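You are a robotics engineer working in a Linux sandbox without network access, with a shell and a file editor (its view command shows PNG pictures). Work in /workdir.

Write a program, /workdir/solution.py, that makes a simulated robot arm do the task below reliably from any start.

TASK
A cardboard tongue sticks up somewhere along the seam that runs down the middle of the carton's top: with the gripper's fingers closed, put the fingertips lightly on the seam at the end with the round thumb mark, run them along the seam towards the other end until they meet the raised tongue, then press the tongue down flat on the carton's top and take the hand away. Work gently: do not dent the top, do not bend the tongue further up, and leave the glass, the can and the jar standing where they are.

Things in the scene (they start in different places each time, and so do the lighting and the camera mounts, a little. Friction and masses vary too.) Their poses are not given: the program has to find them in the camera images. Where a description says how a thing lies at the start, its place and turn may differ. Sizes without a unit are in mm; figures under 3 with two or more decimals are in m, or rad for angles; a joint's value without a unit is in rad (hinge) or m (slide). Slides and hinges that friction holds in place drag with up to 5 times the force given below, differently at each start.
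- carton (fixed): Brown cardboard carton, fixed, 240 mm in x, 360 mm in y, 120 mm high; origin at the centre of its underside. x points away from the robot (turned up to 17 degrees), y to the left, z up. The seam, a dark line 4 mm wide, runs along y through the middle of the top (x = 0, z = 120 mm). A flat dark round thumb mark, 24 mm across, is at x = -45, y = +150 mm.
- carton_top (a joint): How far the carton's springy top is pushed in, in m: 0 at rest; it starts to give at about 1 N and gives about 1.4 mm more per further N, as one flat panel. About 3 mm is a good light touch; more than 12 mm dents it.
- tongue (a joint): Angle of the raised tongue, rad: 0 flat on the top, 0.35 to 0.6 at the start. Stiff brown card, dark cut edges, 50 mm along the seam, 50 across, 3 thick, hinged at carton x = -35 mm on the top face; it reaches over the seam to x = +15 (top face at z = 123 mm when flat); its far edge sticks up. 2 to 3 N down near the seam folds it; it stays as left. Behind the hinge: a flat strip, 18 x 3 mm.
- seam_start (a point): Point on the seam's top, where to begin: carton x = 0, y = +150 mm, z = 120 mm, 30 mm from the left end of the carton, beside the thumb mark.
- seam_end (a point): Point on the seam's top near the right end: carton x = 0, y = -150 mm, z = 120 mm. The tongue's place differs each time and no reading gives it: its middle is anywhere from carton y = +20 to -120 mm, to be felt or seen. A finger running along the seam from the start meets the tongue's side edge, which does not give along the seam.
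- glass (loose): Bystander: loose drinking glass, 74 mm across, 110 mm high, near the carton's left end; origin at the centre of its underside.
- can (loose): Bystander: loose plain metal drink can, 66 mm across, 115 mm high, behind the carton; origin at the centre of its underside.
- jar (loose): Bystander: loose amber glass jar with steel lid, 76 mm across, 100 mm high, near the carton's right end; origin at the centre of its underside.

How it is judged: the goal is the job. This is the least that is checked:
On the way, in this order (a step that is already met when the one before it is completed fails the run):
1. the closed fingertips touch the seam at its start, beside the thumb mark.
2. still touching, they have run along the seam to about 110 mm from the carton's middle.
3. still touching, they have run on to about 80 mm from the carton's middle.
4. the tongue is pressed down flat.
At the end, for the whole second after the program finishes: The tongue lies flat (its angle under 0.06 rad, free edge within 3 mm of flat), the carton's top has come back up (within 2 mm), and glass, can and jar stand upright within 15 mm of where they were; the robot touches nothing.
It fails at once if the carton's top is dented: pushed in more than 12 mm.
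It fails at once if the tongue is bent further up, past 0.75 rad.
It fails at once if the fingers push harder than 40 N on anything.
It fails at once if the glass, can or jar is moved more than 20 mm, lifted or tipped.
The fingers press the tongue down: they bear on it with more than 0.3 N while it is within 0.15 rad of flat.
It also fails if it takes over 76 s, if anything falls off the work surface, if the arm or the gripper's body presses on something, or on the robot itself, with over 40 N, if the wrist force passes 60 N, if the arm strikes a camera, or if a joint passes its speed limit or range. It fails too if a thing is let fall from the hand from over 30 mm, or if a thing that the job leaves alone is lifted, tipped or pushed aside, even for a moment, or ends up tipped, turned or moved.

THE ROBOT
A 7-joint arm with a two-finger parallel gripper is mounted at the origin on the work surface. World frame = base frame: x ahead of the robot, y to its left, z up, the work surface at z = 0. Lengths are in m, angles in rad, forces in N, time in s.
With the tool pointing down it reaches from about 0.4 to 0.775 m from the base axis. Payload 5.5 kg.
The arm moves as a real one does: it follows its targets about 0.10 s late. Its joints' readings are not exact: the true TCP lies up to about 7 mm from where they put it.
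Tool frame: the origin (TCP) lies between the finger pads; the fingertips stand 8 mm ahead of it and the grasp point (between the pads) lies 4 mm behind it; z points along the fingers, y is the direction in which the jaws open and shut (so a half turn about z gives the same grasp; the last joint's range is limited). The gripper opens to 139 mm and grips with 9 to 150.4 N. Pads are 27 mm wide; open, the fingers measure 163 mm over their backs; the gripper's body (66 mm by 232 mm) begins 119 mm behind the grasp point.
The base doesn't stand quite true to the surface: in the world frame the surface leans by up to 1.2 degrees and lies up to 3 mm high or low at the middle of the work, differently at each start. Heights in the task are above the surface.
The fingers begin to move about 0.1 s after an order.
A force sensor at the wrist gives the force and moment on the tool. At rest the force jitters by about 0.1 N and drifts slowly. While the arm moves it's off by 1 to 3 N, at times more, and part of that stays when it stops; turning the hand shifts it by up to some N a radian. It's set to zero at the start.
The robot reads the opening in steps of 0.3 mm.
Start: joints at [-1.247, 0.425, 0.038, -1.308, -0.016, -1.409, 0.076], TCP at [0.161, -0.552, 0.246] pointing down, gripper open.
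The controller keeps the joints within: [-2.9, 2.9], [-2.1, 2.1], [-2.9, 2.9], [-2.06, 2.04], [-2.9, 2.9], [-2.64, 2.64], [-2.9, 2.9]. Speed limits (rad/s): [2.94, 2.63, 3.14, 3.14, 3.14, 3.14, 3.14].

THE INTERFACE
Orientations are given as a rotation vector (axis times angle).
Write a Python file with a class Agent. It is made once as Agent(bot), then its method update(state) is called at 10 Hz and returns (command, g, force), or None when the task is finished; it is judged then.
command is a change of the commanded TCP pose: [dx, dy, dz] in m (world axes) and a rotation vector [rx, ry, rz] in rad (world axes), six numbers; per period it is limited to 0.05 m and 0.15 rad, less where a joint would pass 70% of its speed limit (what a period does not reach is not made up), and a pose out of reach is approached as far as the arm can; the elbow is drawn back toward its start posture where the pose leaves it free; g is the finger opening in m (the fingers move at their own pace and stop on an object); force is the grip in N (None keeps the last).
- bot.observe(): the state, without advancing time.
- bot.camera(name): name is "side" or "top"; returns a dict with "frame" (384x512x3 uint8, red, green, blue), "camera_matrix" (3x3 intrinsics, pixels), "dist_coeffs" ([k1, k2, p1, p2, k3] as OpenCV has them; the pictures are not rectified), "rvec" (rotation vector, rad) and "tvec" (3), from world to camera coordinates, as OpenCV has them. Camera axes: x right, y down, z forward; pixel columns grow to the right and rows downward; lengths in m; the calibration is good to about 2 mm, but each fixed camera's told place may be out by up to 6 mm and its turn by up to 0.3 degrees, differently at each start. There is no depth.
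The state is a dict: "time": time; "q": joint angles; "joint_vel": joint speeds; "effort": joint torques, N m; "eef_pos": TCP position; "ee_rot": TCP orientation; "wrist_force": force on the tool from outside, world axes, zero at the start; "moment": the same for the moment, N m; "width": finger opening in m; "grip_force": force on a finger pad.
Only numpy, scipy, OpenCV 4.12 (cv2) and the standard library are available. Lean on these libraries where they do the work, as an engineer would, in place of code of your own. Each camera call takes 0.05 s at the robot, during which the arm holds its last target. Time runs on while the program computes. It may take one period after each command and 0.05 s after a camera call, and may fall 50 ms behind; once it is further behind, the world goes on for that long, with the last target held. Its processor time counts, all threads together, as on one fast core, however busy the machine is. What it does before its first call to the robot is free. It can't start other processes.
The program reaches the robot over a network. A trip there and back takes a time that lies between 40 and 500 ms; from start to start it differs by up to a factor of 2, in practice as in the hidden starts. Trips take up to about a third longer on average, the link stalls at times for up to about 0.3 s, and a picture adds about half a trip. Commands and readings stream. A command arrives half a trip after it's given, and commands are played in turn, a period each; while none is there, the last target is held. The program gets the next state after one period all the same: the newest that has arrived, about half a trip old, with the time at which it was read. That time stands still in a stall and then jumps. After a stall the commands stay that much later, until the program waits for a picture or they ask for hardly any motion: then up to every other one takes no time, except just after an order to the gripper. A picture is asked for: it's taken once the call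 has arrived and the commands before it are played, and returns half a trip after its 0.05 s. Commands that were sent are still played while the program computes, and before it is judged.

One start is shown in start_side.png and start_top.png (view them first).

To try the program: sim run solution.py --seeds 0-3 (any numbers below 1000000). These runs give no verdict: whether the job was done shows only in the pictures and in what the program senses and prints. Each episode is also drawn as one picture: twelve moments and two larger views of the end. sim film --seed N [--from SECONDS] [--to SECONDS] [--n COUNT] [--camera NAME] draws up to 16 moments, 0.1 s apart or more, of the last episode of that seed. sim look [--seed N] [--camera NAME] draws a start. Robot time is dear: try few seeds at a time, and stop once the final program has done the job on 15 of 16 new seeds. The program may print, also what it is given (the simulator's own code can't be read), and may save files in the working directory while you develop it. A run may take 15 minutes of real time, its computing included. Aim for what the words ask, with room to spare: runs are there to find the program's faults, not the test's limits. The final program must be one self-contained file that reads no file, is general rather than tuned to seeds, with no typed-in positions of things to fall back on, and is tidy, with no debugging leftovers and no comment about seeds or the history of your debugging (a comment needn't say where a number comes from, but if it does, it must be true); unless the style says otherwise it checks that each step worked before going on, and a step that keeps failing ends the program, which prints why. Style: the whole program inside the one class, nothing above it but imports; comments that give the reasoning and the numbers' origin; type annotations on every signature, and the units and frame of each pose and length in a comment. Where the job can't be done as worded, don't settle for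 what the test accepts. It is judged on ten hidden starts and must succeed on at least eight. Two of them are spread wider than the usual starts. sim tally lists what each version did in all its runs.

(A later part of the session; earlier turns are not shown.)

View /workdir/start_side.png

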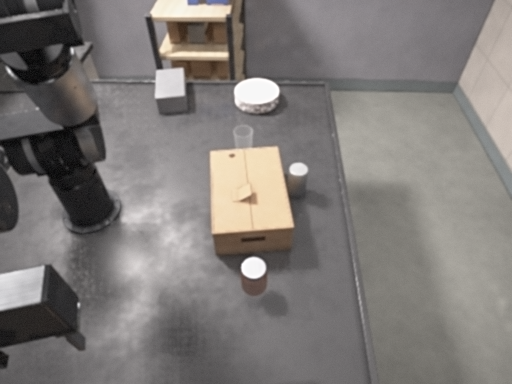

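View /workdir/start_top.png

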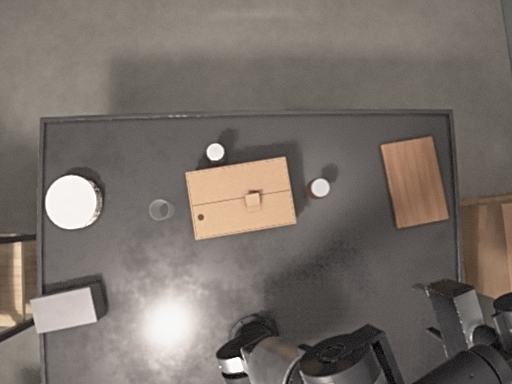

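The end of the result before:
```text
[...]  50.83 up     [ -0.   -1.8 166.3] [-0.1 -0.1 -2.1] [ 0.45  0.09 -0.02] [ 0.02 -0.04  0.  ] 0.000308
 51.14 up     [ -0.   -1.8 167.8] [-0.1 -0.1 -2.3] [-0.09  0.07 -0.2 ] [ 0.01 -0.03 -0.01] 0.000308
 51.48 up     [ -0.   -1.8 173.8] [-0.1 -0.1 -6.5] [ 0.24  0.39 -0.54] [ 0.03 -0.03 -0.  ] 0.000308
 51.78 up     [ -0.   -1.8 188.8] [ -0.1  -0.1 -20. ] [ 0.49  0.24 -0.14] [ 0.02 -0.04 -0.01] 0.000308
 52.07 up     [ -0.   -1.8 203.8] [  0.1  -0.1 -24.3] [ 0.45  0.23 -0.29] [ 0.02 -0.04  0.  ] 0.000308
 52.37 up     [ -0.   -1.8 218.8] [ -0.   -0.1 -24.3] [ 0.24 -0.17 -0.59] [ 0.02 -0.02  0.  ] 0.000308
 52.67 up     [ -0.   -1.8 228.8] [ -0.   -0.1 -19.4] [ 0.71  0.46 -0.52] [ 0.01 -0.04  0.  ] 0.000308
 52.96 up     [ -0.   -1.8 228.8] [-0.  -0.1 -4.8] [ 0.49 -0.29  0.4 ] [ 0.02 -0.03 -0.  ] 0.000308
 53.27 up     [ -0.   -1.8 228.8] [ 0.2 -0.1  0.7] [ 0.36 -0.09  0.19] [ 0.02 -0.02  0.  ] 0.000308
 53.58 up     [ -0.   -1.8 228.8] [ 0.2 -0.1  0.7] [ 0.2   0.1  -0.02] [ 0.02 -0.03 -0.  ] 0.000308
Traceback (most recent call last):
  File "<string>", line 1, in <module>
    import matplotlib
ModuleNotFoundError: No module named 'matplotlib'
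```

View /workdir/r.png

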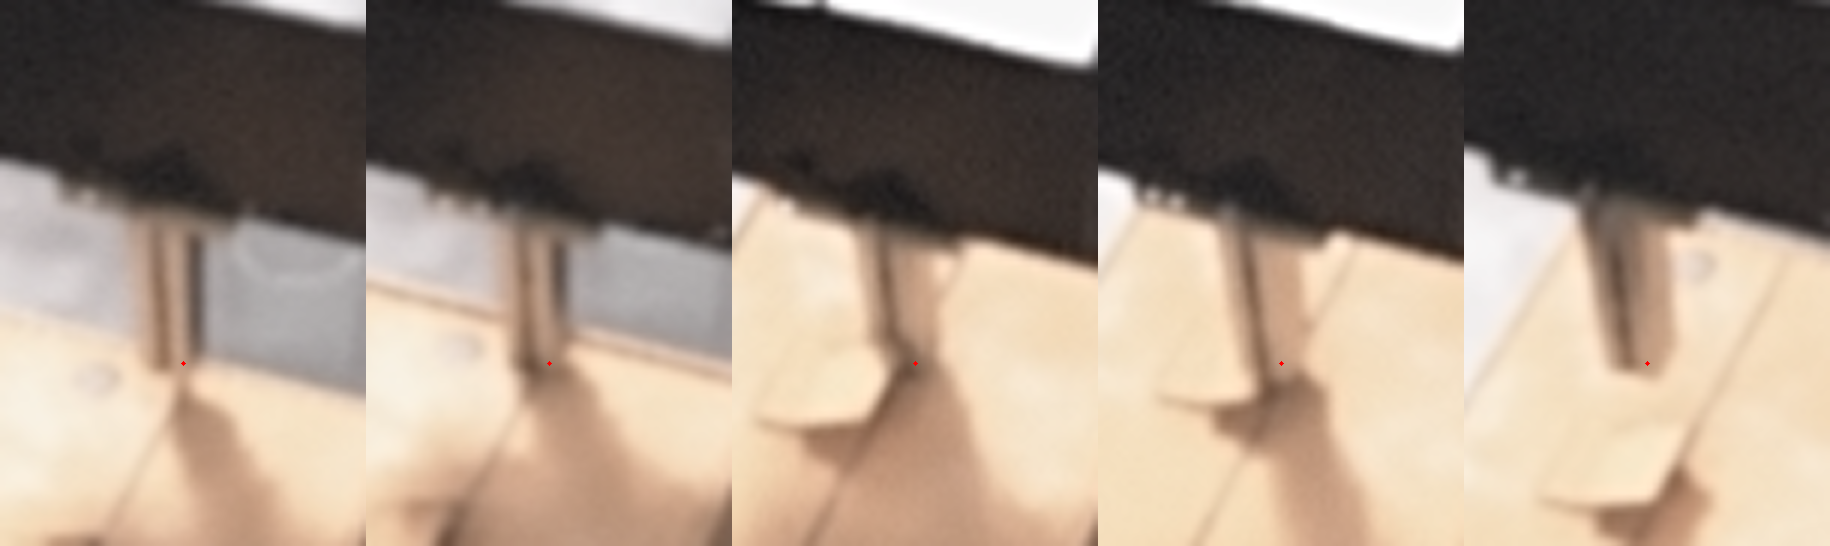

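```bash
cd /workdir; cat > solution.py <<'E'
from collections import deque
from typing import Any, Generator

import cv2
import numpy as np
from scipy.ndimage import gaussian_filter, gaussian_filter1d
from scipy.spatial.transform import Rotation
from scipy.stats import siegelslopes


class Agent:
    """Feel along a carton's seam for the raised tongue, then press it flat.

    Units: m, rad, N, s. "World" is the robot's base frame. "Carton" is the frame
    of the carton as the top camera sees it: x across the seam, y along it towards
    the thumb mark, z equal to world z. A pose (x, y, yaw) places it in the world.

    The job is a generator that yields one TCP increment per control period.
    """

    class Failed(Exception):
        """A step did not work; the message says why."""

    Steps = Generator[np.ndarray, None, Any]

    PERIOD = 0.1  # s

    # Sizes from the task description; m, carton frame.
    HALF_X, HALF_Y, TOP_Z = 0.120, 0.180, 0.120
    START_Y = 0.150
    MARK_X, MARK_RADIUS = -0.045, 0.012
    TONGUE_Y_RANGE = (-0.120, 0.020)
    TONGUE_HALF, TONGUE_THICK = 0.025, 0.003
    # The gripper, from its description; m, tool frame.
    TIP_AHEAD, PAD_HALF = 0.008, 0.0135

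    # The top gives from 1 N on, 1.4 mm per N, so 3.2 N is the advised 3 mm touch.
    TOP_PRELOAD, TOP_GIVE, TOUCH_FORCE = 1.0, 0.0014, 3.2  # N, m/N, N
    # How far the top may be from its nominal height as the joints read it: 3 mm of
    # surface height, 5 mm of lean (1.2 degrees over 0.25 m), 7 mm of arm error, 3 spare.
    HEIGHT_DOUBT = 0.018  # m
    # How far the tongue may be from where it was seen: camera place (6 mm), camera
    # turn (6 mm) and arm (7 mm) add up to 11 mm in quadrature; 4 mm spare.
    PLACE_DOUBT = 0.015  # m
    # Fingertip height over the top that clears the tongue: its edge is 31 mm up at 0.6 rad.
    CLEARANCE = 0.040  # m
    GRIP = 20.0  # N, keeps the closed fingers together against sideways pushes

    def __init__(self, bot: Any) -> None:
        self.bot = bot
        self.state: dict = {}
        self.forces: deque = deque(maxlen=5)  # latest wrist forces; N, carton axes
        self.zero = np.zeros(3)  # wrist force with nothing touched; N, carton axes
        self.pose = np.zeros(3)  # carton (x, y, yaw); m and rad, world
        self.target = np.zeros(3)  # commanded fingertip position; m, carton frame
        self.over_carton = False
        self.job = self.run()

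    def update(self, state: dict) -> tuple[np.ndarray, float, float] | None:
        self.state = state
        self.forces.append(self.axes(self.pose).inv().apply(state["wrist_force"]))
        command = next(self.job, None)
        return None if command is None else (command, 0.0, self.GRIP)

    # ------------------------------------------------------------------ the job

    def run(self) -> Steps:
        try:
            tongue_y, side_pose = self.survey()
            yield from self.approach()
            yield from self.centre_on_seam(side_pose)
            yield from self.touch_seam()
            edge_y = yield from self.follow_seam(tongue_y)
            top_z = yield from self.lift_off()
            yield from self.press_tongue(edge_y - self.TONGUE_HALF, top_z)
            print("Done: the tongue is flat.")
        except self.Failed as why:
            print(f"Stopped: {why}.")
        if self.over_carton:
            yield from self.withdraw()

    def survey(self) -> tuple[float, np.ndarray]:
        """Set the carton's pose. Return the tongue's middle (m, carton y) and the
        carton's pose (world) as the side camera has it."""
        for attempts_left in (2, 1, 0):
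            try:
                top = self.bot.camera("top")
                self.pose = self.refine_pose(top, self.find_carton(top))
                self.check_mark(top)
                return self.find_tongue(top), self.refine_pose(self.bot.camera("side"), self.pose)
            except self.Failed:
                if not attempts_left:
                    raise

    def approach(self) -> Steps:
        """Swing round the base to above the seam's start, closing the fingers on the way."""
        # Jaws across the seam: the wide gripper body then leaves the side camera a
        # view of the fingers, and of the dark gap between them.
        upright = Rotation.from_euler("xz", [np.pi, self.pose[2] - np.pi / 2])
        turn = (upright * Rotation.from_rotvec(self.state["ee_rot"]).inv()).as_rotvec()
        self.target = self.tip()
        above = np.array([0.0, self.START_Y, self.TOP_Z + 2 * self.CLEARANCE])
        # Interpolating (radius, bearing, height) keeps the hand within its reach.
        start, end = (
            np.array([np.hypot(x, y), np.arctan2(y, x), z])
            for x, y, z in self.to_world(self.pose, np.array([self.target, above]))
        )
        shares = self.ease(4.0)
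        for share, gain in zip(shares, np.diff(shares, prepend=0.0)):
            radius, bearing, z = start + share * (end - start)
            world = np.array([radius * np.cos(bearing), radius * np.sin(bearing), z])
            yield self.step(self.to_carton(world) - self.target, turn * gain)
        self.over_carton = True
        yield from self.move_to([0.0, self.START_Y, self.TOP_Z + self.HEIGHT_DOUBT], 0.06)
        yield from self.settle()
        if np.linalg.norm(self.tip() - self.target) > 0.003:
            raise self.Failed("the hand did not reach the seam's start")
        if self.state["width"] > 0.003:
            raise self.Failed("the fingers did not close")

    def centre_on_seam(self, side_pose: np.ndarray) -> Steps:
        self.hover_picture = (self.bot.camera("side"), side_pose, self.tip())
        yield from self.settle()

    def touch_seam(self) -> Steps:
        """Lower the fingertips until they rest on the seam with a light touch."""
        self.zero = np.mean(self.forces, axis=0)
        while self.force()[2] < 1.5:
            # The overshoot is the leash (3 mm) at most, which is about the touch wanted.
            while self.force(2)[2] < 1.5:
                if self.target[2] < self.TOP_Z - self.HEIGHT_DOUBT:
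                    raise self.Failed("felt no carton under the fingers")
                yield self.step([0.0, 0.0, -self.advance(2, 0.005, 0.003)])
            # Only a reading at rest counts: moving puts the sensor off.
            yield from self.settle()
        depth_wanted = (self.TOUCH_FORCE - self.force()[2]) * self.TOP_GIVE
        yield from self.move_to(self.target - [0.0, 0.0, depth_wanted], 0.005)
        yield from self.settle()
        if abs(self.force()[2] - self.TOUCH_FORCE) > 1.5:
            raise self.Failed("what the fingers touch does not give as the carton's top does")

    def follow_seam(self, tongue_y: float) -> Steps:
        """Slide along the seam until the tongue, seen at tongue_y (m, carton y), stops
        the fingers. Return where its near side edge is (m, carton y)."""
        meet_y = tongue_y + self.TONGUE_HALF + self.PAD_HALF
        start_z = self.target[2]
        drags = []  # force against the travel; N
        airborne = 0

        while self.target[1] > meet_y + self.PLACE_DOUBT:
            _, drag, load = self.force(2)
            drags.append(drag)
            airborne = airborne + 1 if load < 0.5 else 0
            if airborne > 10:
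                raise self.Failed("the fingers lost the carton's top")
            if drag > 10.0:
                raise self.Failed("the fingers met something well before the tongue")
            # Height servo, 0.08 mm per N and period: a 1.8 s time constant, slow enough
            # for the link's delay. The bound is what a lean of 1.2 degrees and the arm's
            # error can explain, so a sensor offset cannot drive the fingers in or off.
            bound = 0.001 + 0.028 * (self.START_Y - self.target[1])
            z = self.target[2] + 0.00008 * np.clip(load - self.TOUCH_FORCE, -3.0, 3.0)
            rise = np.clip(z, start_z - bound, start_z + bound) - self.target[2]
            yield self.step([0.0, -self.advance(1, 0.014, 0.012), rise])

        # The tongue's edge is rigid and the arm gives only 1 mm per 4 N or so (measured),
        # so creep. The height is held: rising in contact would drag the tongue up.
        friction = np.percentile(drags[-20:], 75)
        while True:
            while self.force(1)[1] < friction + 2.5:
                if self.target[1] < meet_y - self.PLACE_DOUBT - 0.005:
                    raise self.Failed("felt no tongue where the camera saw it")
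                yield self.step([0.0, -self.advance(1, 0.0025, 0.002), 0.0])
            yield from self.settle()
            if self.force()[1] > friction + 1.5:
                return self.tip()[1] - self.PAD_HALF

    def lift_off(self) -> Steps:
        """Back away from the tongue and rise over it. Return the height of the
        unloaded top (m, carton z), from the load that the rise takes off."""
        yield from self.move_to(self.target + [0.0, 0.010, 0.0], 0.015)
        yield from self.settle()
        pressed_z, pressed_force = self.tip()[2], self.force()[2]
        yield from self.move_to(self.target + [0.0, 0.0, 0.010], 0.015)
        yield from self.settle()
        load = pressed_force - self.force()[2]
        if load < 0.5:
            raise self.Failed("the fingers were not on the carton's top at the tongue")
        top_z = pressed_z + max(load - self.TOP_PRELOAD, 0.0) * self.TOP_GIVE
        yield from self.move_to([*self.target[:2], top_z + self.CLEARANCE], 0.04)
        return top_z

    def press_tongue(self, middle_y: float, top_z: float) -> Steps:
        """Fold the tongue whose middle is at middle_y down onto the top at top_z
        (both m, carton frame)."""
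        flat_z = top_z + self.TONGUE_THICK
        # The free edge swings from x = +5 mm (at 0.6 rad) to +15 mm. Going along with
        # it keeps the lever long and the fingertips from slipping off the edge.
        seam_x = self.target[0]
        high = np.array([seam_x - 0.003, middle_y, top_z + self.CLEARANCE])
        low = np.array([seam_x + 0.003, middle_y, flat_z + 0.002])
        yield from self.move_to(high, 0.04)
        yield from self.settle()
        self.zero = np.mean(self.forces, axis=0)

        # Folding takes up to 15 N (five times 3 N); well over that, something is wrong.
        slant = (low - high) / (high[2] - low[2])
        while self.target[2] > low[2] + 1e-6:
            if self.force(1)[2] > 24.0:
                raise self.Failed("the tongue does not fold")
            yield self.step(slant * min(self.advance(2, 0.007, 0.005), self.target[2] - low[2]))
        yield from self.settle()

        folding = self.force()[2]
        while self.force(2)[2] < folding + 4.0:
            if self.target[2] < flat_z - 0.003:
                raise self.Failed("felt no flat tongue under the fingers")
            yield self.step([0.0, 0.0, -self.advance(2, 0.0007, 0.0015)])
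        yield from self.settle()
        print("stop", (self.tip()[2] - flat_z) * 1e3, folding, self.force())

    def withdraw(self) -> Steps:
        """Take the hand away upwards, first freeing it of any push along the seam."""
        if self.force()[1] > 5.0:
            yield from self.move_to(self.target + [0.0, 0.010, 0.0], 0.015)
        yield from self.move_to([*self.target[:2], self.TOP_Z + 2.5 * self.CLEARANCE], 0.06)
        yield from self.settle()

    # ------------------------------------------------------------------- motion

    def step(self, shift: Any, turn: Any = (0.0, 0.0, 0.0)) -> np.ndarray:
        """The command for a shift (m, carton axes) and a turn (rad, world rotation vector)."""
        self.target = self.target + shift
        return np.r_[self.axes(self.pose).apply(shift), turn]

    def advance(self, axis: int, speed: float, leash: float) -> float:
        """How far (m) to go this period in the negative direction of a carton axis.

        The target is kept within `leash` (m) of the latest reading, which bounds the
        overshoot into a contact however late or stalled the link is.
        """
        lead = self.tip()[axis] - self.target[axis]
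        return float(np.clip(leash - lead, 0.0, speed * self.PERIOD))

    def ease(self, duration: float) -> np.ndarray:
        """Share of a move done after each period, starting and ending smoothly."""
        count = max(int(np.ceil(duration / self.PERIOD)), 1)
        return 0.5 - 0.5 * np.cos(np.pi * np.arange(1, count + 1) / count)

    def move_to(self, goal: Any, speed: float) -> Steps:
        """Straight move of the fingertips to goal (m, carton frame) at a mean speed (m/s)."""
        start = self.target
        for share in self.ease(np.linalg.norm(goal - start) / speed):
            yield self.step(start + share * (goal - start) - self.target)

    def settle(self) -> Steps:
        """Hold still until the readings are of the arm at rest after the last command."""
        # 0.7 s of readings covers the longest trip (0.5 s) and the arm's lag (0.1 s).
        until = self.state["time"] + 0.7
        recent: deque = deque(maxlen=4)
        while self.state["time"] < until + 1.5:
            yield np.zeros(6)
            recent.append(self.tip())
            if self.state["time"] > until and np.ptp(recent, axis=0).max() < 0.0003:
                return

    def tip(self) -> np.ndarray:
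        """Fingertip position as the joints give it; m, carton frame."""
        ahead = Rotation.from_rotvec(self.state["ee_rot"]).apply([0.0, 0.0, self.TIP_AHEAD])
        return self.to_carton(self.state["eef_pos"] + ahead)

    def force(self, count: int = 4) -> np.ndarray:
        """Contact force on the tool, mean of the last `count` readings; N, carton axes."""
        return np.mean(list(self.forces)[-count:], axis=0) - self.zero

    # ------------------------------------------------------------------- frames

    @staticmethod
    def axes(pose: np.ndarray) -> Rotation:
        return Rotation.from_euler("z", pose[2])

    def to_world(self, pose: np.ndarray, points: np.ndarray) -> np.ndarray:
        """Points (m) from the frame of a carton at `pose` to the world."""
        return self.axes(pose).apply(points) + [pose[0], pose[1], 0.0]

    def to_carton(self, point: np.ndarray) -> np.ndarray:
        """A point (m) from the world to the carton frame."""
        return self.axes(self.pose).inv().apply(point - [self.pose[0], self.pose[1], 0.0])

    # ------------------------------------------------------------------- vision

    def sample(self, view: dict, pose: np.ndarray, x: Any, y: Any, z: Any) -> np.ndarray:
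        """Colours that a camera sees at a 2-D grid of points (m, frame of `pose`)."""
        grid = np.stack(np.broadcast_arrays(x, y, z), axis=-1)
        pixels, _ = cv2.projectPoints(
            self.to_world(pose, grid.reshape(-1, 3)),
            view["rvec"], view["tvec"], view["camera_matrix"], view["dist_coeffs"],
        )
        pixels = pixels.reshape(*grid.shape[:2], 2).astype(np.float32)
        return cv2.remap(view["frame"].astype(np.float32), pixels, None, cv2.INTER_CUBIC)

    @staticmethod
    def brownness(colours: np.ndarray) -> np.ndarray:
        """Red less blue: high on cardboard, near zero on the grey table and on glare."""
        return colours[..., 0] - colours[..., 2]

    @staticmethod
    def dark_lines(colours: np.ndarray, axis: int) -> np.ndarray:
        """How much darker (as a share) each point of a 1 mm grid is than its
        surroundings along `axis`; picks out lines about 4 mm wide in any light."""
        grey = colours.mean(axis=-1) + 1.0
        return 1.0 - gaussian_filter1d(grey, 1.5, axis) / gaussian_filter1d(grey, 5.0, axis)

    def find_carton(self, view: dict) -> np.ndarray:
        """Rough pose (world): best match of a brown rectangle of the top's size."""
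        cell = 0.005  # m
        # The arm's reach with the carton's size added; m, world.
        xs, ys = np.arange(0.1, 1.0, cell), np.arange(-0.7, 0.7, cell)
        brown = self.brownness(self.sample(view, np.zeros(3), xs, ys[:, None], self.TOP_Z))
        half = 45  # cells: the top at any turn, with a rim of table round it
        x, y = np.mgrid[-half:half + 1, -half:half + 1][::-1] * cell
        matches = []
        for yaw in np.radians(np.arange(-26, 27, 2)):
            across = x * np.cos(yaw) + y * np.sin(yaw)
            along = y * np.cos(yaw) - x * np.sin(yaw)
            inside = np.minimum(self.HALF_X - abs(across), self.HALF_Y - abs(along))
            template = np.clip(inside / cell + 0.5, 0, 1).astype(np.float32)
            scores = cv2.matchTemplate(brown, template, cv2.TM_CCOEFF_NORMED)
            _, score, _, (column, row) = cv2.minMaxLoc(scores)
            matches.append((score, xs[column + half], ys[row + half], yaw))
        score, *pose = max(matches)
        if score < 0.7:
            raise self.Failed("the carton is not to be seen")
        return np.array(pose)

    def refine_pose(self, view: dict, pose: np.ndarray) -> np.ndarray:
        """Pose (world) in one camera: x and yaw from the seam, y from the top's left edge."""
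        xs, ys = np.arange(-35, 36) * 1e-3, np.arange(-165, 166, 3) * 1e-3
        dark = self.dark_lines(self.sample(view, pose, xs, ys[:, None], self.TOP_Z), 1)
        seam_xs = xs[gaussian_filter1d(dark, 2.0, 0).argmax(axis=1)]
        # A median fit ignores the rows that the tongue and its shadow spoil.
        slope, offset = siegelslopes(seam_xs, ys)
        on_line = abs(seam_xs - offset - slope * ys) < 0.0025
        if on_line.mean() < 0.4:
            raise self.Failed("the seam is not to be seen")
        slope, offset = np.polyfit(ys[on_line], seam_xs[on_line], 1)
        pose = np.r_[self.to_world(pose, [offset, 0.0, 0.0])[:2], pose[2] - np.arctan(slope)]

        xs, ys = np.arange(-100, 101, 4) * 1e-3, self.HALF_Y + np.arange(-40, 41) * 1e-3
        brown = self.brownness(self.sample(view, pose, xs, ys[:, None], self.TOP_Z))
        edge_y = ys[gaussian_filter1d(brown.mean(axis=1), 3.0, order=1).argmin()]
        return np.r_[self.to_world(pose, [0.0, edge_y - self.HALF_Y, 0.0])[:2], pose[2]]

    def check_mark(self, view: dict) -> None:
        """Make sure that the thumb mark is where the carton's pose puts it."""
        x, y = np.mgrid[-24:25, -24:25] * 1e-3
        patch = self.sample(view, self.pose, self.MARK_X + x, self.START_Y + y, self.TOP_Z)
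        disc = np.hypot(x, y) < self.MARK_RADIUS
        if np.corrcoef(self.brownness(patch).ravel(), disc.ravel())[0, 1] > -0.4:
            raise self.Failed("the thumb mark is not at the seam's left end")

    def find_tongue(self, view: dict) -> float:
        """The tongue's middle (m, carton y), from its two dark side edges."""
        first, last = self.TONGUE_Y_RANGE
        xs, ys = np.arange(-32, -5) * 1e-3, np.arange(first - 0.04, last + 0.04, 1e-3)
        # Between the hinge and the seam these edges stand about 10 mm above the top.
        colours = self.sample(view, self.pose, xs, ys[:, None], self.TOP_Z + 0.010)
        dark = gaussian_filter1d(self.dark_lines(colours, 0).mean(axis=1), 1.0)
        half = round(self.TONGUE_HALF * 1e3)
        both_edges = np.minimum(dark[2 * half:], dark[:-2 * half])
        self.dbg = both_edges
        if both_edges.max() < 0.01:
            raise self.Failed("the tongue is not to be seen")
        return float(ys[both_edges.argmax() + half])
E
cat > tv.py <<'E'
import pickle,glob,cv2,numpy as np,time,sys
from solution import Agent
tiles=[]
for f in sorted(glob.glob(sys.argv[1])):
    d=pickle.load(open(f,'rb')); a=Agent(None); t=time.time()
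    p0=a.find_carton(d['top']); a.pose=a.refine_pose(d['top'],p0); a.check_mark(d['top']); ty=a.find_tongue(d['top']); sp=a.refine_pose(d['side'],a.pose)
    b=a.dbg.copy(); i=b.argmax(); m=b[i]; b[max(0,i-8):i+9]=-1
    x, y = np.mgrid[-24:25, -24:25] * 1e-3
    cc=np.corrcoef(a.brownness(a.sample(d['top'], a.pose, a.MARK_X + x, a.START_Y + y, a.TOP_Z)).ravel(),(np.hypot(x,y)<.012).ravel())[0,1]
    print(np.round(a.pose,4),np.round((sp-a.pose)*1e3,1),'ty %.3f %.3f 2nd %.3f mark %.2f t %.2f'%(ty,m,b.max(),cc,time.time()-t))
    xs=np.arange(-70,50)*1e-3; ys=np.arange(200,-190,-1)*1e-3; row=[]
    for k,p in(('top',a.pose),('side',sp)):
        im=a.sample(d[k],p,xs,ys[:,None],.12)[:,:,::-1].clip(0,255).astype(np.uint8).copy()
        for yy in (ty+.025,ty-.025,.18): im[int(round(200-yy*1e3)),:12]=(0,0,255)
        im[::20,70]=(0,0,255); cv2.circle(im,(25,50),14,(0,255,0),1); row.append(im)
    tiles.append(np.hstack(row))
while len(tiles)%6: tiles.append(tiles[0]*0)
cv2.imwrite('r.png',np.vstack([np.hstack(tiles[i:i+6]) for i in range(0,len(tiles),6)]))
E
python3 tv.py 'data/g*'
```

View /workdir/r.png

```text
[ 0.4586 -0.1296 -0.293 ] [-5.2  2.6  7.1] ty 0.005 0.046 2nd 0.002 mark -0.84 t 0.80
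[0.613  0.0384 0.2689] [  4.5 -10.2  -3.3] ty -0.062 0.042 2nd 0.003 mark -0.84 t 0.11
[ 0.5028 -0.0324 -0.2455] [0.6 3.  7. ] ty -0.020 0.046 2nd 0.004 mark -0.80 t 0.17
[0.4718 0.0431 0.0502] [ 2.7 -2.9 -2.4] ty -0.061 0.065 2nd 0.004 mark -0.78 t 0.09
[ 0.5045  0.0032 -0.2576] [0.6 4.  7.4] ty -0.068 0.053 2nd 0.007 mark -0.79 t 0.12
[ 0.5947  0.     -0.1339] [ 0.7  9.  10.7] ty -0.067 0.055 2nd 0.003 mark -0.84 t 0.10
[ 0.5892 -0.1209 -0.0708] [ 4.3 11.7 -4. ] ty -0.032 0.042 2nd 0.002 mark -0.80 t 0.11
[ 0.4959 -0.0131 -0.1624] [-1.7 10.4  8.7] ty 0.001 0.054 2nd 0.002 mark -0.80 t 0.09
[ 0.4886 -0.0292  0.1706] [-1.5 -4.3  0.5] ty -0.067 0.049 2nd 0.006 mark -0.77 t 0.08
[0.5438 0.0338 0.1651] [-11.5   2.1   4. ] ty 0.007 0.040 2nd 0.003 mark -0.83 t 0.08
[ 0.5322  0.0326 -0.2132] [-2.  16.8  6.6] ty -0.103 0.036 2nd 0.003 mark -0.78 t 0.08
[ 0.51   -0.035  -0.2793] [ 7.5  1.  -0.1] ty 0.010 0.042 2nd 0.002 mark -0.79 t 0.10
```

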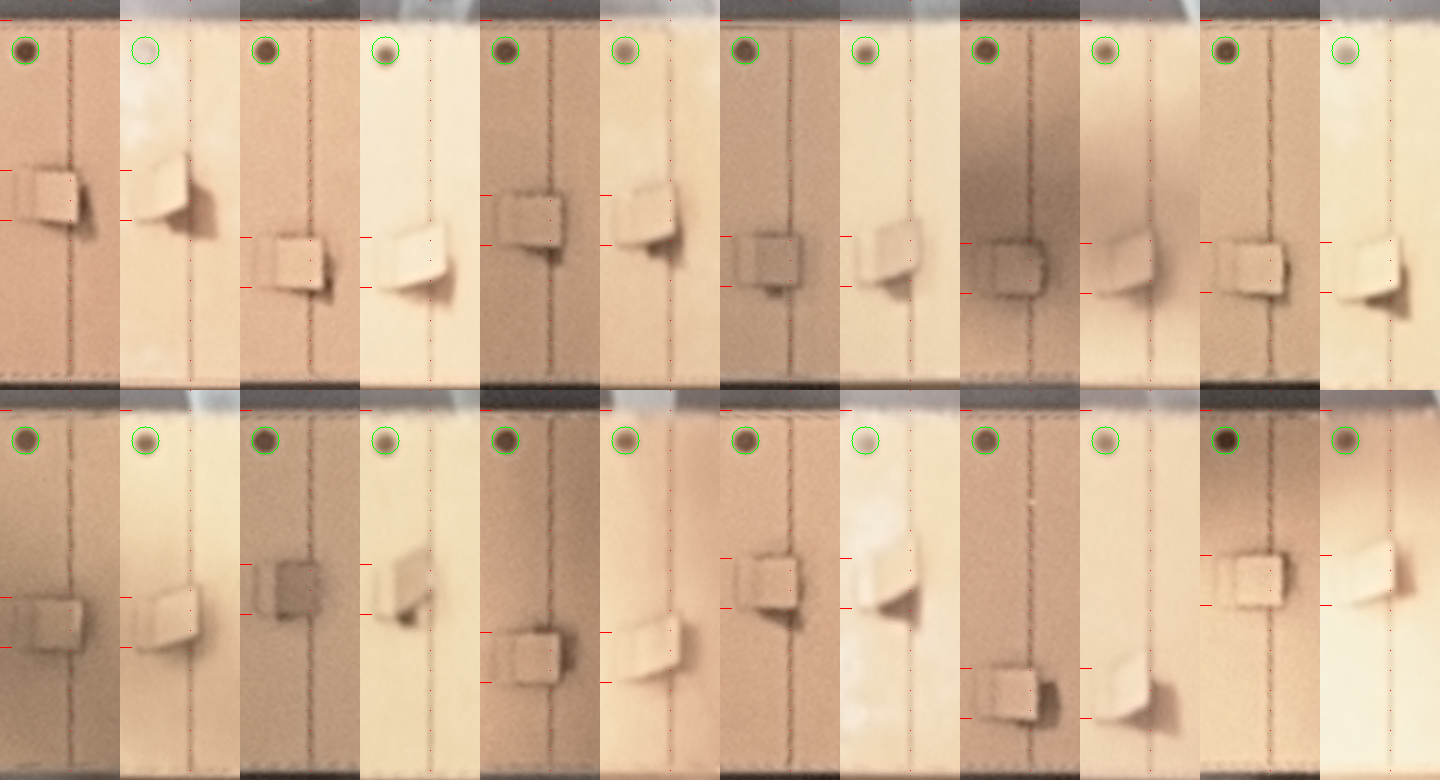

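```bash
cd /workdir; cat > wrap.txt <<'E'


import pickle, time as _t
_Base = Agent
class Agent(_Base):
    def __init__(self, bot):
        self._log=[]; self._pics=[]
        outer=self
        class B:
            def camera(s,n):
                v=bot.camera(n); outer._pics.append((n,v,outer.state)); return v
            def observe(s): return bot.observe()
        super().__init__(B())
    def update(self, st):
        r=super().update(st)
        g=self.job; ph=g.gi_yieldfrom; names=[]
        while ph is not None: names.append(ph.gi_code.co_name); ph=ph.gi_yieldfrom
        self._log.append(('/'.join(names),st['time'],self.target.copy(),self.tip(),self.forces[-1]-self.zero,st))
        if r is None:
            self.bot.camera('side'); self.bot.camera('top')
            n=f'data/r{_t.time_ns()}.pkl'; print(n)
            pickle.dump(dict(log=self._log,pics=self._pics,pose=self.pose,top=self._pics[0][1],side=self._pics[1][1]),open(n,'wb'))
        return r
E
cat > show.py <<'E'
import pickle,glob,sys,numpy as np
np.set_printoptions(suppress=True,linewidth=200)
d=pickle.load(open(sorted(glob.glob('data/r*.pkl'))[int(sys.argv[1])],'rb'))
k=int(sys.argv[2]); pat=sys.argv[3] if len(sys.argv)>3 else ''
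import re
for i,(ph,t,tg,tip,f,st) in enumerate(d['log']):
    if i%k==0 and re.search(pat,ph): print(f'{t:6.2f} {ph:22}',np.round(tg*1e3,1),np.round(tip*1e3,1),np.round(f,1))
E
cat solution.py wrap.txt > dbg.py; sim run dbg.py --seeds 0-2; python3 show.py 0 3 'touch|follow|lift|press|withd'
```

```text
seed 0: ran (51.78 s, 0.1 s of it while the program computed)
  peaks (forces smoothed over 0.04 s; joint_speed as a share of its limit): {'wrist_N': 13.41, 'joint_speed': 0.24}
  printed:
    stop -0.26262044719893574 6.137390936280524 [ 1.93355941  0.72926487 13.09015256]
    Done: the tongue is flat.
    data/r1799215845071465793.pkl
seed 1: ran (24.46 s, 0.17 s of it while the program computed)
  peaks (forces smoothed over 0.04 s; joint_speed as a share of its limit): {'wrist_N': 32.33, 'joint_speed': 0.21}
  printed:
    Stopped: what the fingers touch does not give as the carton's top does.
    data/r1799215825211522107.pkl
seed 2: ran (52.31 s, 0.09 s of it while the program computed)
  peaks (forces smoothed over 0.04 s; joint_speed as a share of its limit): {'wrist_N': 11.08, 'joint_speed': 0.26}
  printed:
    stop -0.37984567870316677 3.4298314318204737 [-0.30021312  0.75855488 11.05373065]
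    Done: the tongue is flat.
    data/r1799215844888775796.pkl
seed 0 drawn, picture: /workdir/pics/film_16_0.png
seed 1 drawn, picture: /workdir/pics/film_16_1.png
seed 2 drawn, picture: /workdir/pics/film_16_2.png
3 run
  7.97 touch_seam             [  0. 150. 137.] [ -0.  149.9 138.5] [ 0.3 -0.2  0.3]
  8.28 touch_seam             [  0.  150.  135.5] [ -0.1 149.9 138.3] [-0.1  0.   0.2]
  8.58 touch_seam             [  0. 150. 134.] [ -0.4 149.9 136.9] [-0.1  0.1 -0.1]
  8.88 touch_seam             [  0.  150.  132.6] [  0.3 150.  135.6] [-0.2  0.   0.2]
  9.18 touch_seam             [  0.  150.  131.1] [ -0.  149.9 133.9] [ 0.1 -0.2  0.1]
  9.47 touch_seam             [  0.  150.  129.6] [ -0.1 149.9 132.6] [0.  0.1 0. ]
  9.79 touch_seam             [  0.  150.  128.1] [ -0.1 149.9 130.9] [-0.1 -0.1  0.4]
 10.08 touch_seam             [  0.  150.  126.6] [ -0.1 149.9 129.5] [ 0.2 -0.1  0.2]
 10.39 touch_seam             [  0.  150.  125.1] [ -0.1 149.9 127.9] [-0.  -0.1 -0. ]
 10.62 touch_seam             [  0.  150.  123.7] [ -0.1 149.9 126.7] [ 0.3 -0.1 -0.2]
 11.00 touch_seam             [  0.  150.  122.2] [ -0.1 149.9 124.9] [ 0.1 -0.3  0. ]
 11.28 touch_seam             [  0.  150.  120.7] [ -0.1 149.9 123.6] [ 0.2 -0.2 -0. ]
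 11.56 touch_seam/settle      [  0.  150.  119.7] [ -0.1 149.9 122.3] [-0.9  0.2  6.5]
 11.84 touch_seam/settle      [  0.  150.  119.7] [  0.  149.9 122. ] [-5.5  0.9 22.5]
 12.19 touch_seam/settle      [  0.  150.  119.7] [  0.  149.9 121.8] [-6.3  1.5 29. ]
 12.48 touch_seam/move_to     [  0.  150.  119.9] [  0.  149.9 121.8] [-5.5  1.6 30.9]
 12.77 touch_seam/move_to     [  0.  150.  120.4] [  0.  149.9 121.8] [-5.1  1.7 31.5]
 13.08 touch_seam/move_to     [  0.  150.  121.1] [  0.  149.9 121.8] [-6.   1.6 29.4]
 13.39 touch_seam/move_to     [  0.  150.  122.1] [  0.1 149.9 121.9] [-6.1  1.1 23.2]
 13.69 touch_seam/move_to     [  0.  150.  123.4] [ -0.  149.9 122.1] [-3.3  0.5 12.8]
 13.93 touch_seam/move_to     [  0. 150. 125.] [ -0.1 149.9 122.4] [-0.7  0.1  2.6]
 14.28 touch_seam/move_to     [  0.  150.  126.8] [ -0.3 149.9 123.7] [0.1 0.1 0.1]
 14.59 touch_seam/move_to     [  0.  150.  128.7] [ -0.3 149.9 125.3] [ 0.1  0.2 -0.3]
 14.85 touch_seam/move_to     [  0.  150.  130.8] [ -0.1 149.9 127.6] [-0.1  0.2  0.2]
 15.14 touch_seam/move_to     [  0. 150. 133.] [ -0.1 149.9 129.5] [-0.1 -0.2  0. ]
 15.47 touch_seam/move_to     [  0.  150.  135.3] [ -0.1 149.9 131.9] [-0.1 -0.3 -0.1]
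 15.76 touch_seam/move_to     [  0.  150.  137.7] [ -0.1 149.9 134.1] [-0.1  0.2 -0.5]
 16.08 touch_seam/move_to     [  0. 150. 140.] [ -0.1 149.8 136.6] [-0.3 -0.3 -0.3]
 16.39 touch_seam/move_to     [  0.  150.  142.3] [ -0.1 149.8 139. ] [-0.1 -0.1 -0.2]
 16.62 touch_seam/move_to     [  0.  150.  144.5] [ -0.1 150.2 140.8] [-0.1  0.1 -0. ]
 16.96 touch_seam/move_to     [  0.  150.  146.6] [ -0.1 150.2 143.3] [-0.  -0.2  0. ]
 17.26 touch_seam/move_to     [  0.  150.  148.6] [ -0.1 150.1 145.5] [-0.3 -0.1 -0.3]
 17.55 touch_seam/move_to     [  0.  150.  150.3] [ -0.1 150.  147.5] [ 0.   0.  -0.4]
 17.89 touch_seam/move_to     [  0.  150.  151.9] [ -0.1 149.9 149.6] [0.1 0.3 0.2]
 18.17 touch_seam/move_to     [  0.  150.  153.2] [ -0.1 149.9 151.2] [-0.1 -0.   0.1]
 18.49 touch_seam/move_to     [  0.  150.  154.2] [ -0.1 149.9 152.8] [-0.3  0.1  0.1]
 18.79 touch_seam/move_to     [  0.  150.  154.9] [ -0.1 149.9 154. ] [-0.1 -0.1 -0.2]
 19.09 touch_seam/move_to     [  0.  150.  155.4] [ -0.1 149.9 154.9] [-0.1 -0.4 -0.2]
 19.35 touch_seam/move_to     [  0.  150.  155.6] [ -0.1 149.9 155.5] [ 0.  -0.1 -0.3]
 19.63 touch_seam/settle      [  0.  150.  155.6] [ -0.1 149.9 155.8] [-0.1 -0.3 -0.3]
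 19.99 touch_seam/settle      [  0.  150.  155.6] [ -0.1 149.9 155.9] [-0.  -0.4 -0.2]
 20.27 withdraw/move_to       [  0.  150.  156.9] [ -0.1 149.9 155.9] [-0.  -0.1 -0.1]
 20.59 withdraw/move_to       [  0.  150.  174.4] [ -0.1 149.9 155.9] [-0.1 -0.4 -0.1]
 20.89 withdraw/move_to       [  0.  150.  201.2] [ -0.3 149.9 162.1] [-0.7 -0.8 -0.9]
 21.19 withdraw/move_to       [  0.  150.  218.7] [  0.1 149.9 185.8] [-0.1  0.2 -0.7]
 21.44 withdraw/settle        [  0. 150. 220.] [  0.1 149.9 207.2] [-0.2 -0.4  0.3]
 21.77 withdraw/settle        [  0. 150. 220.] [ -0.  149.9 220.2] [ 0.1 -0.1  0. ]
 22.07 withdraw/settle        [  0. 150. 220.] [ -0.1 150.  220.2] [ 0.1  0.1 -0. ]
```

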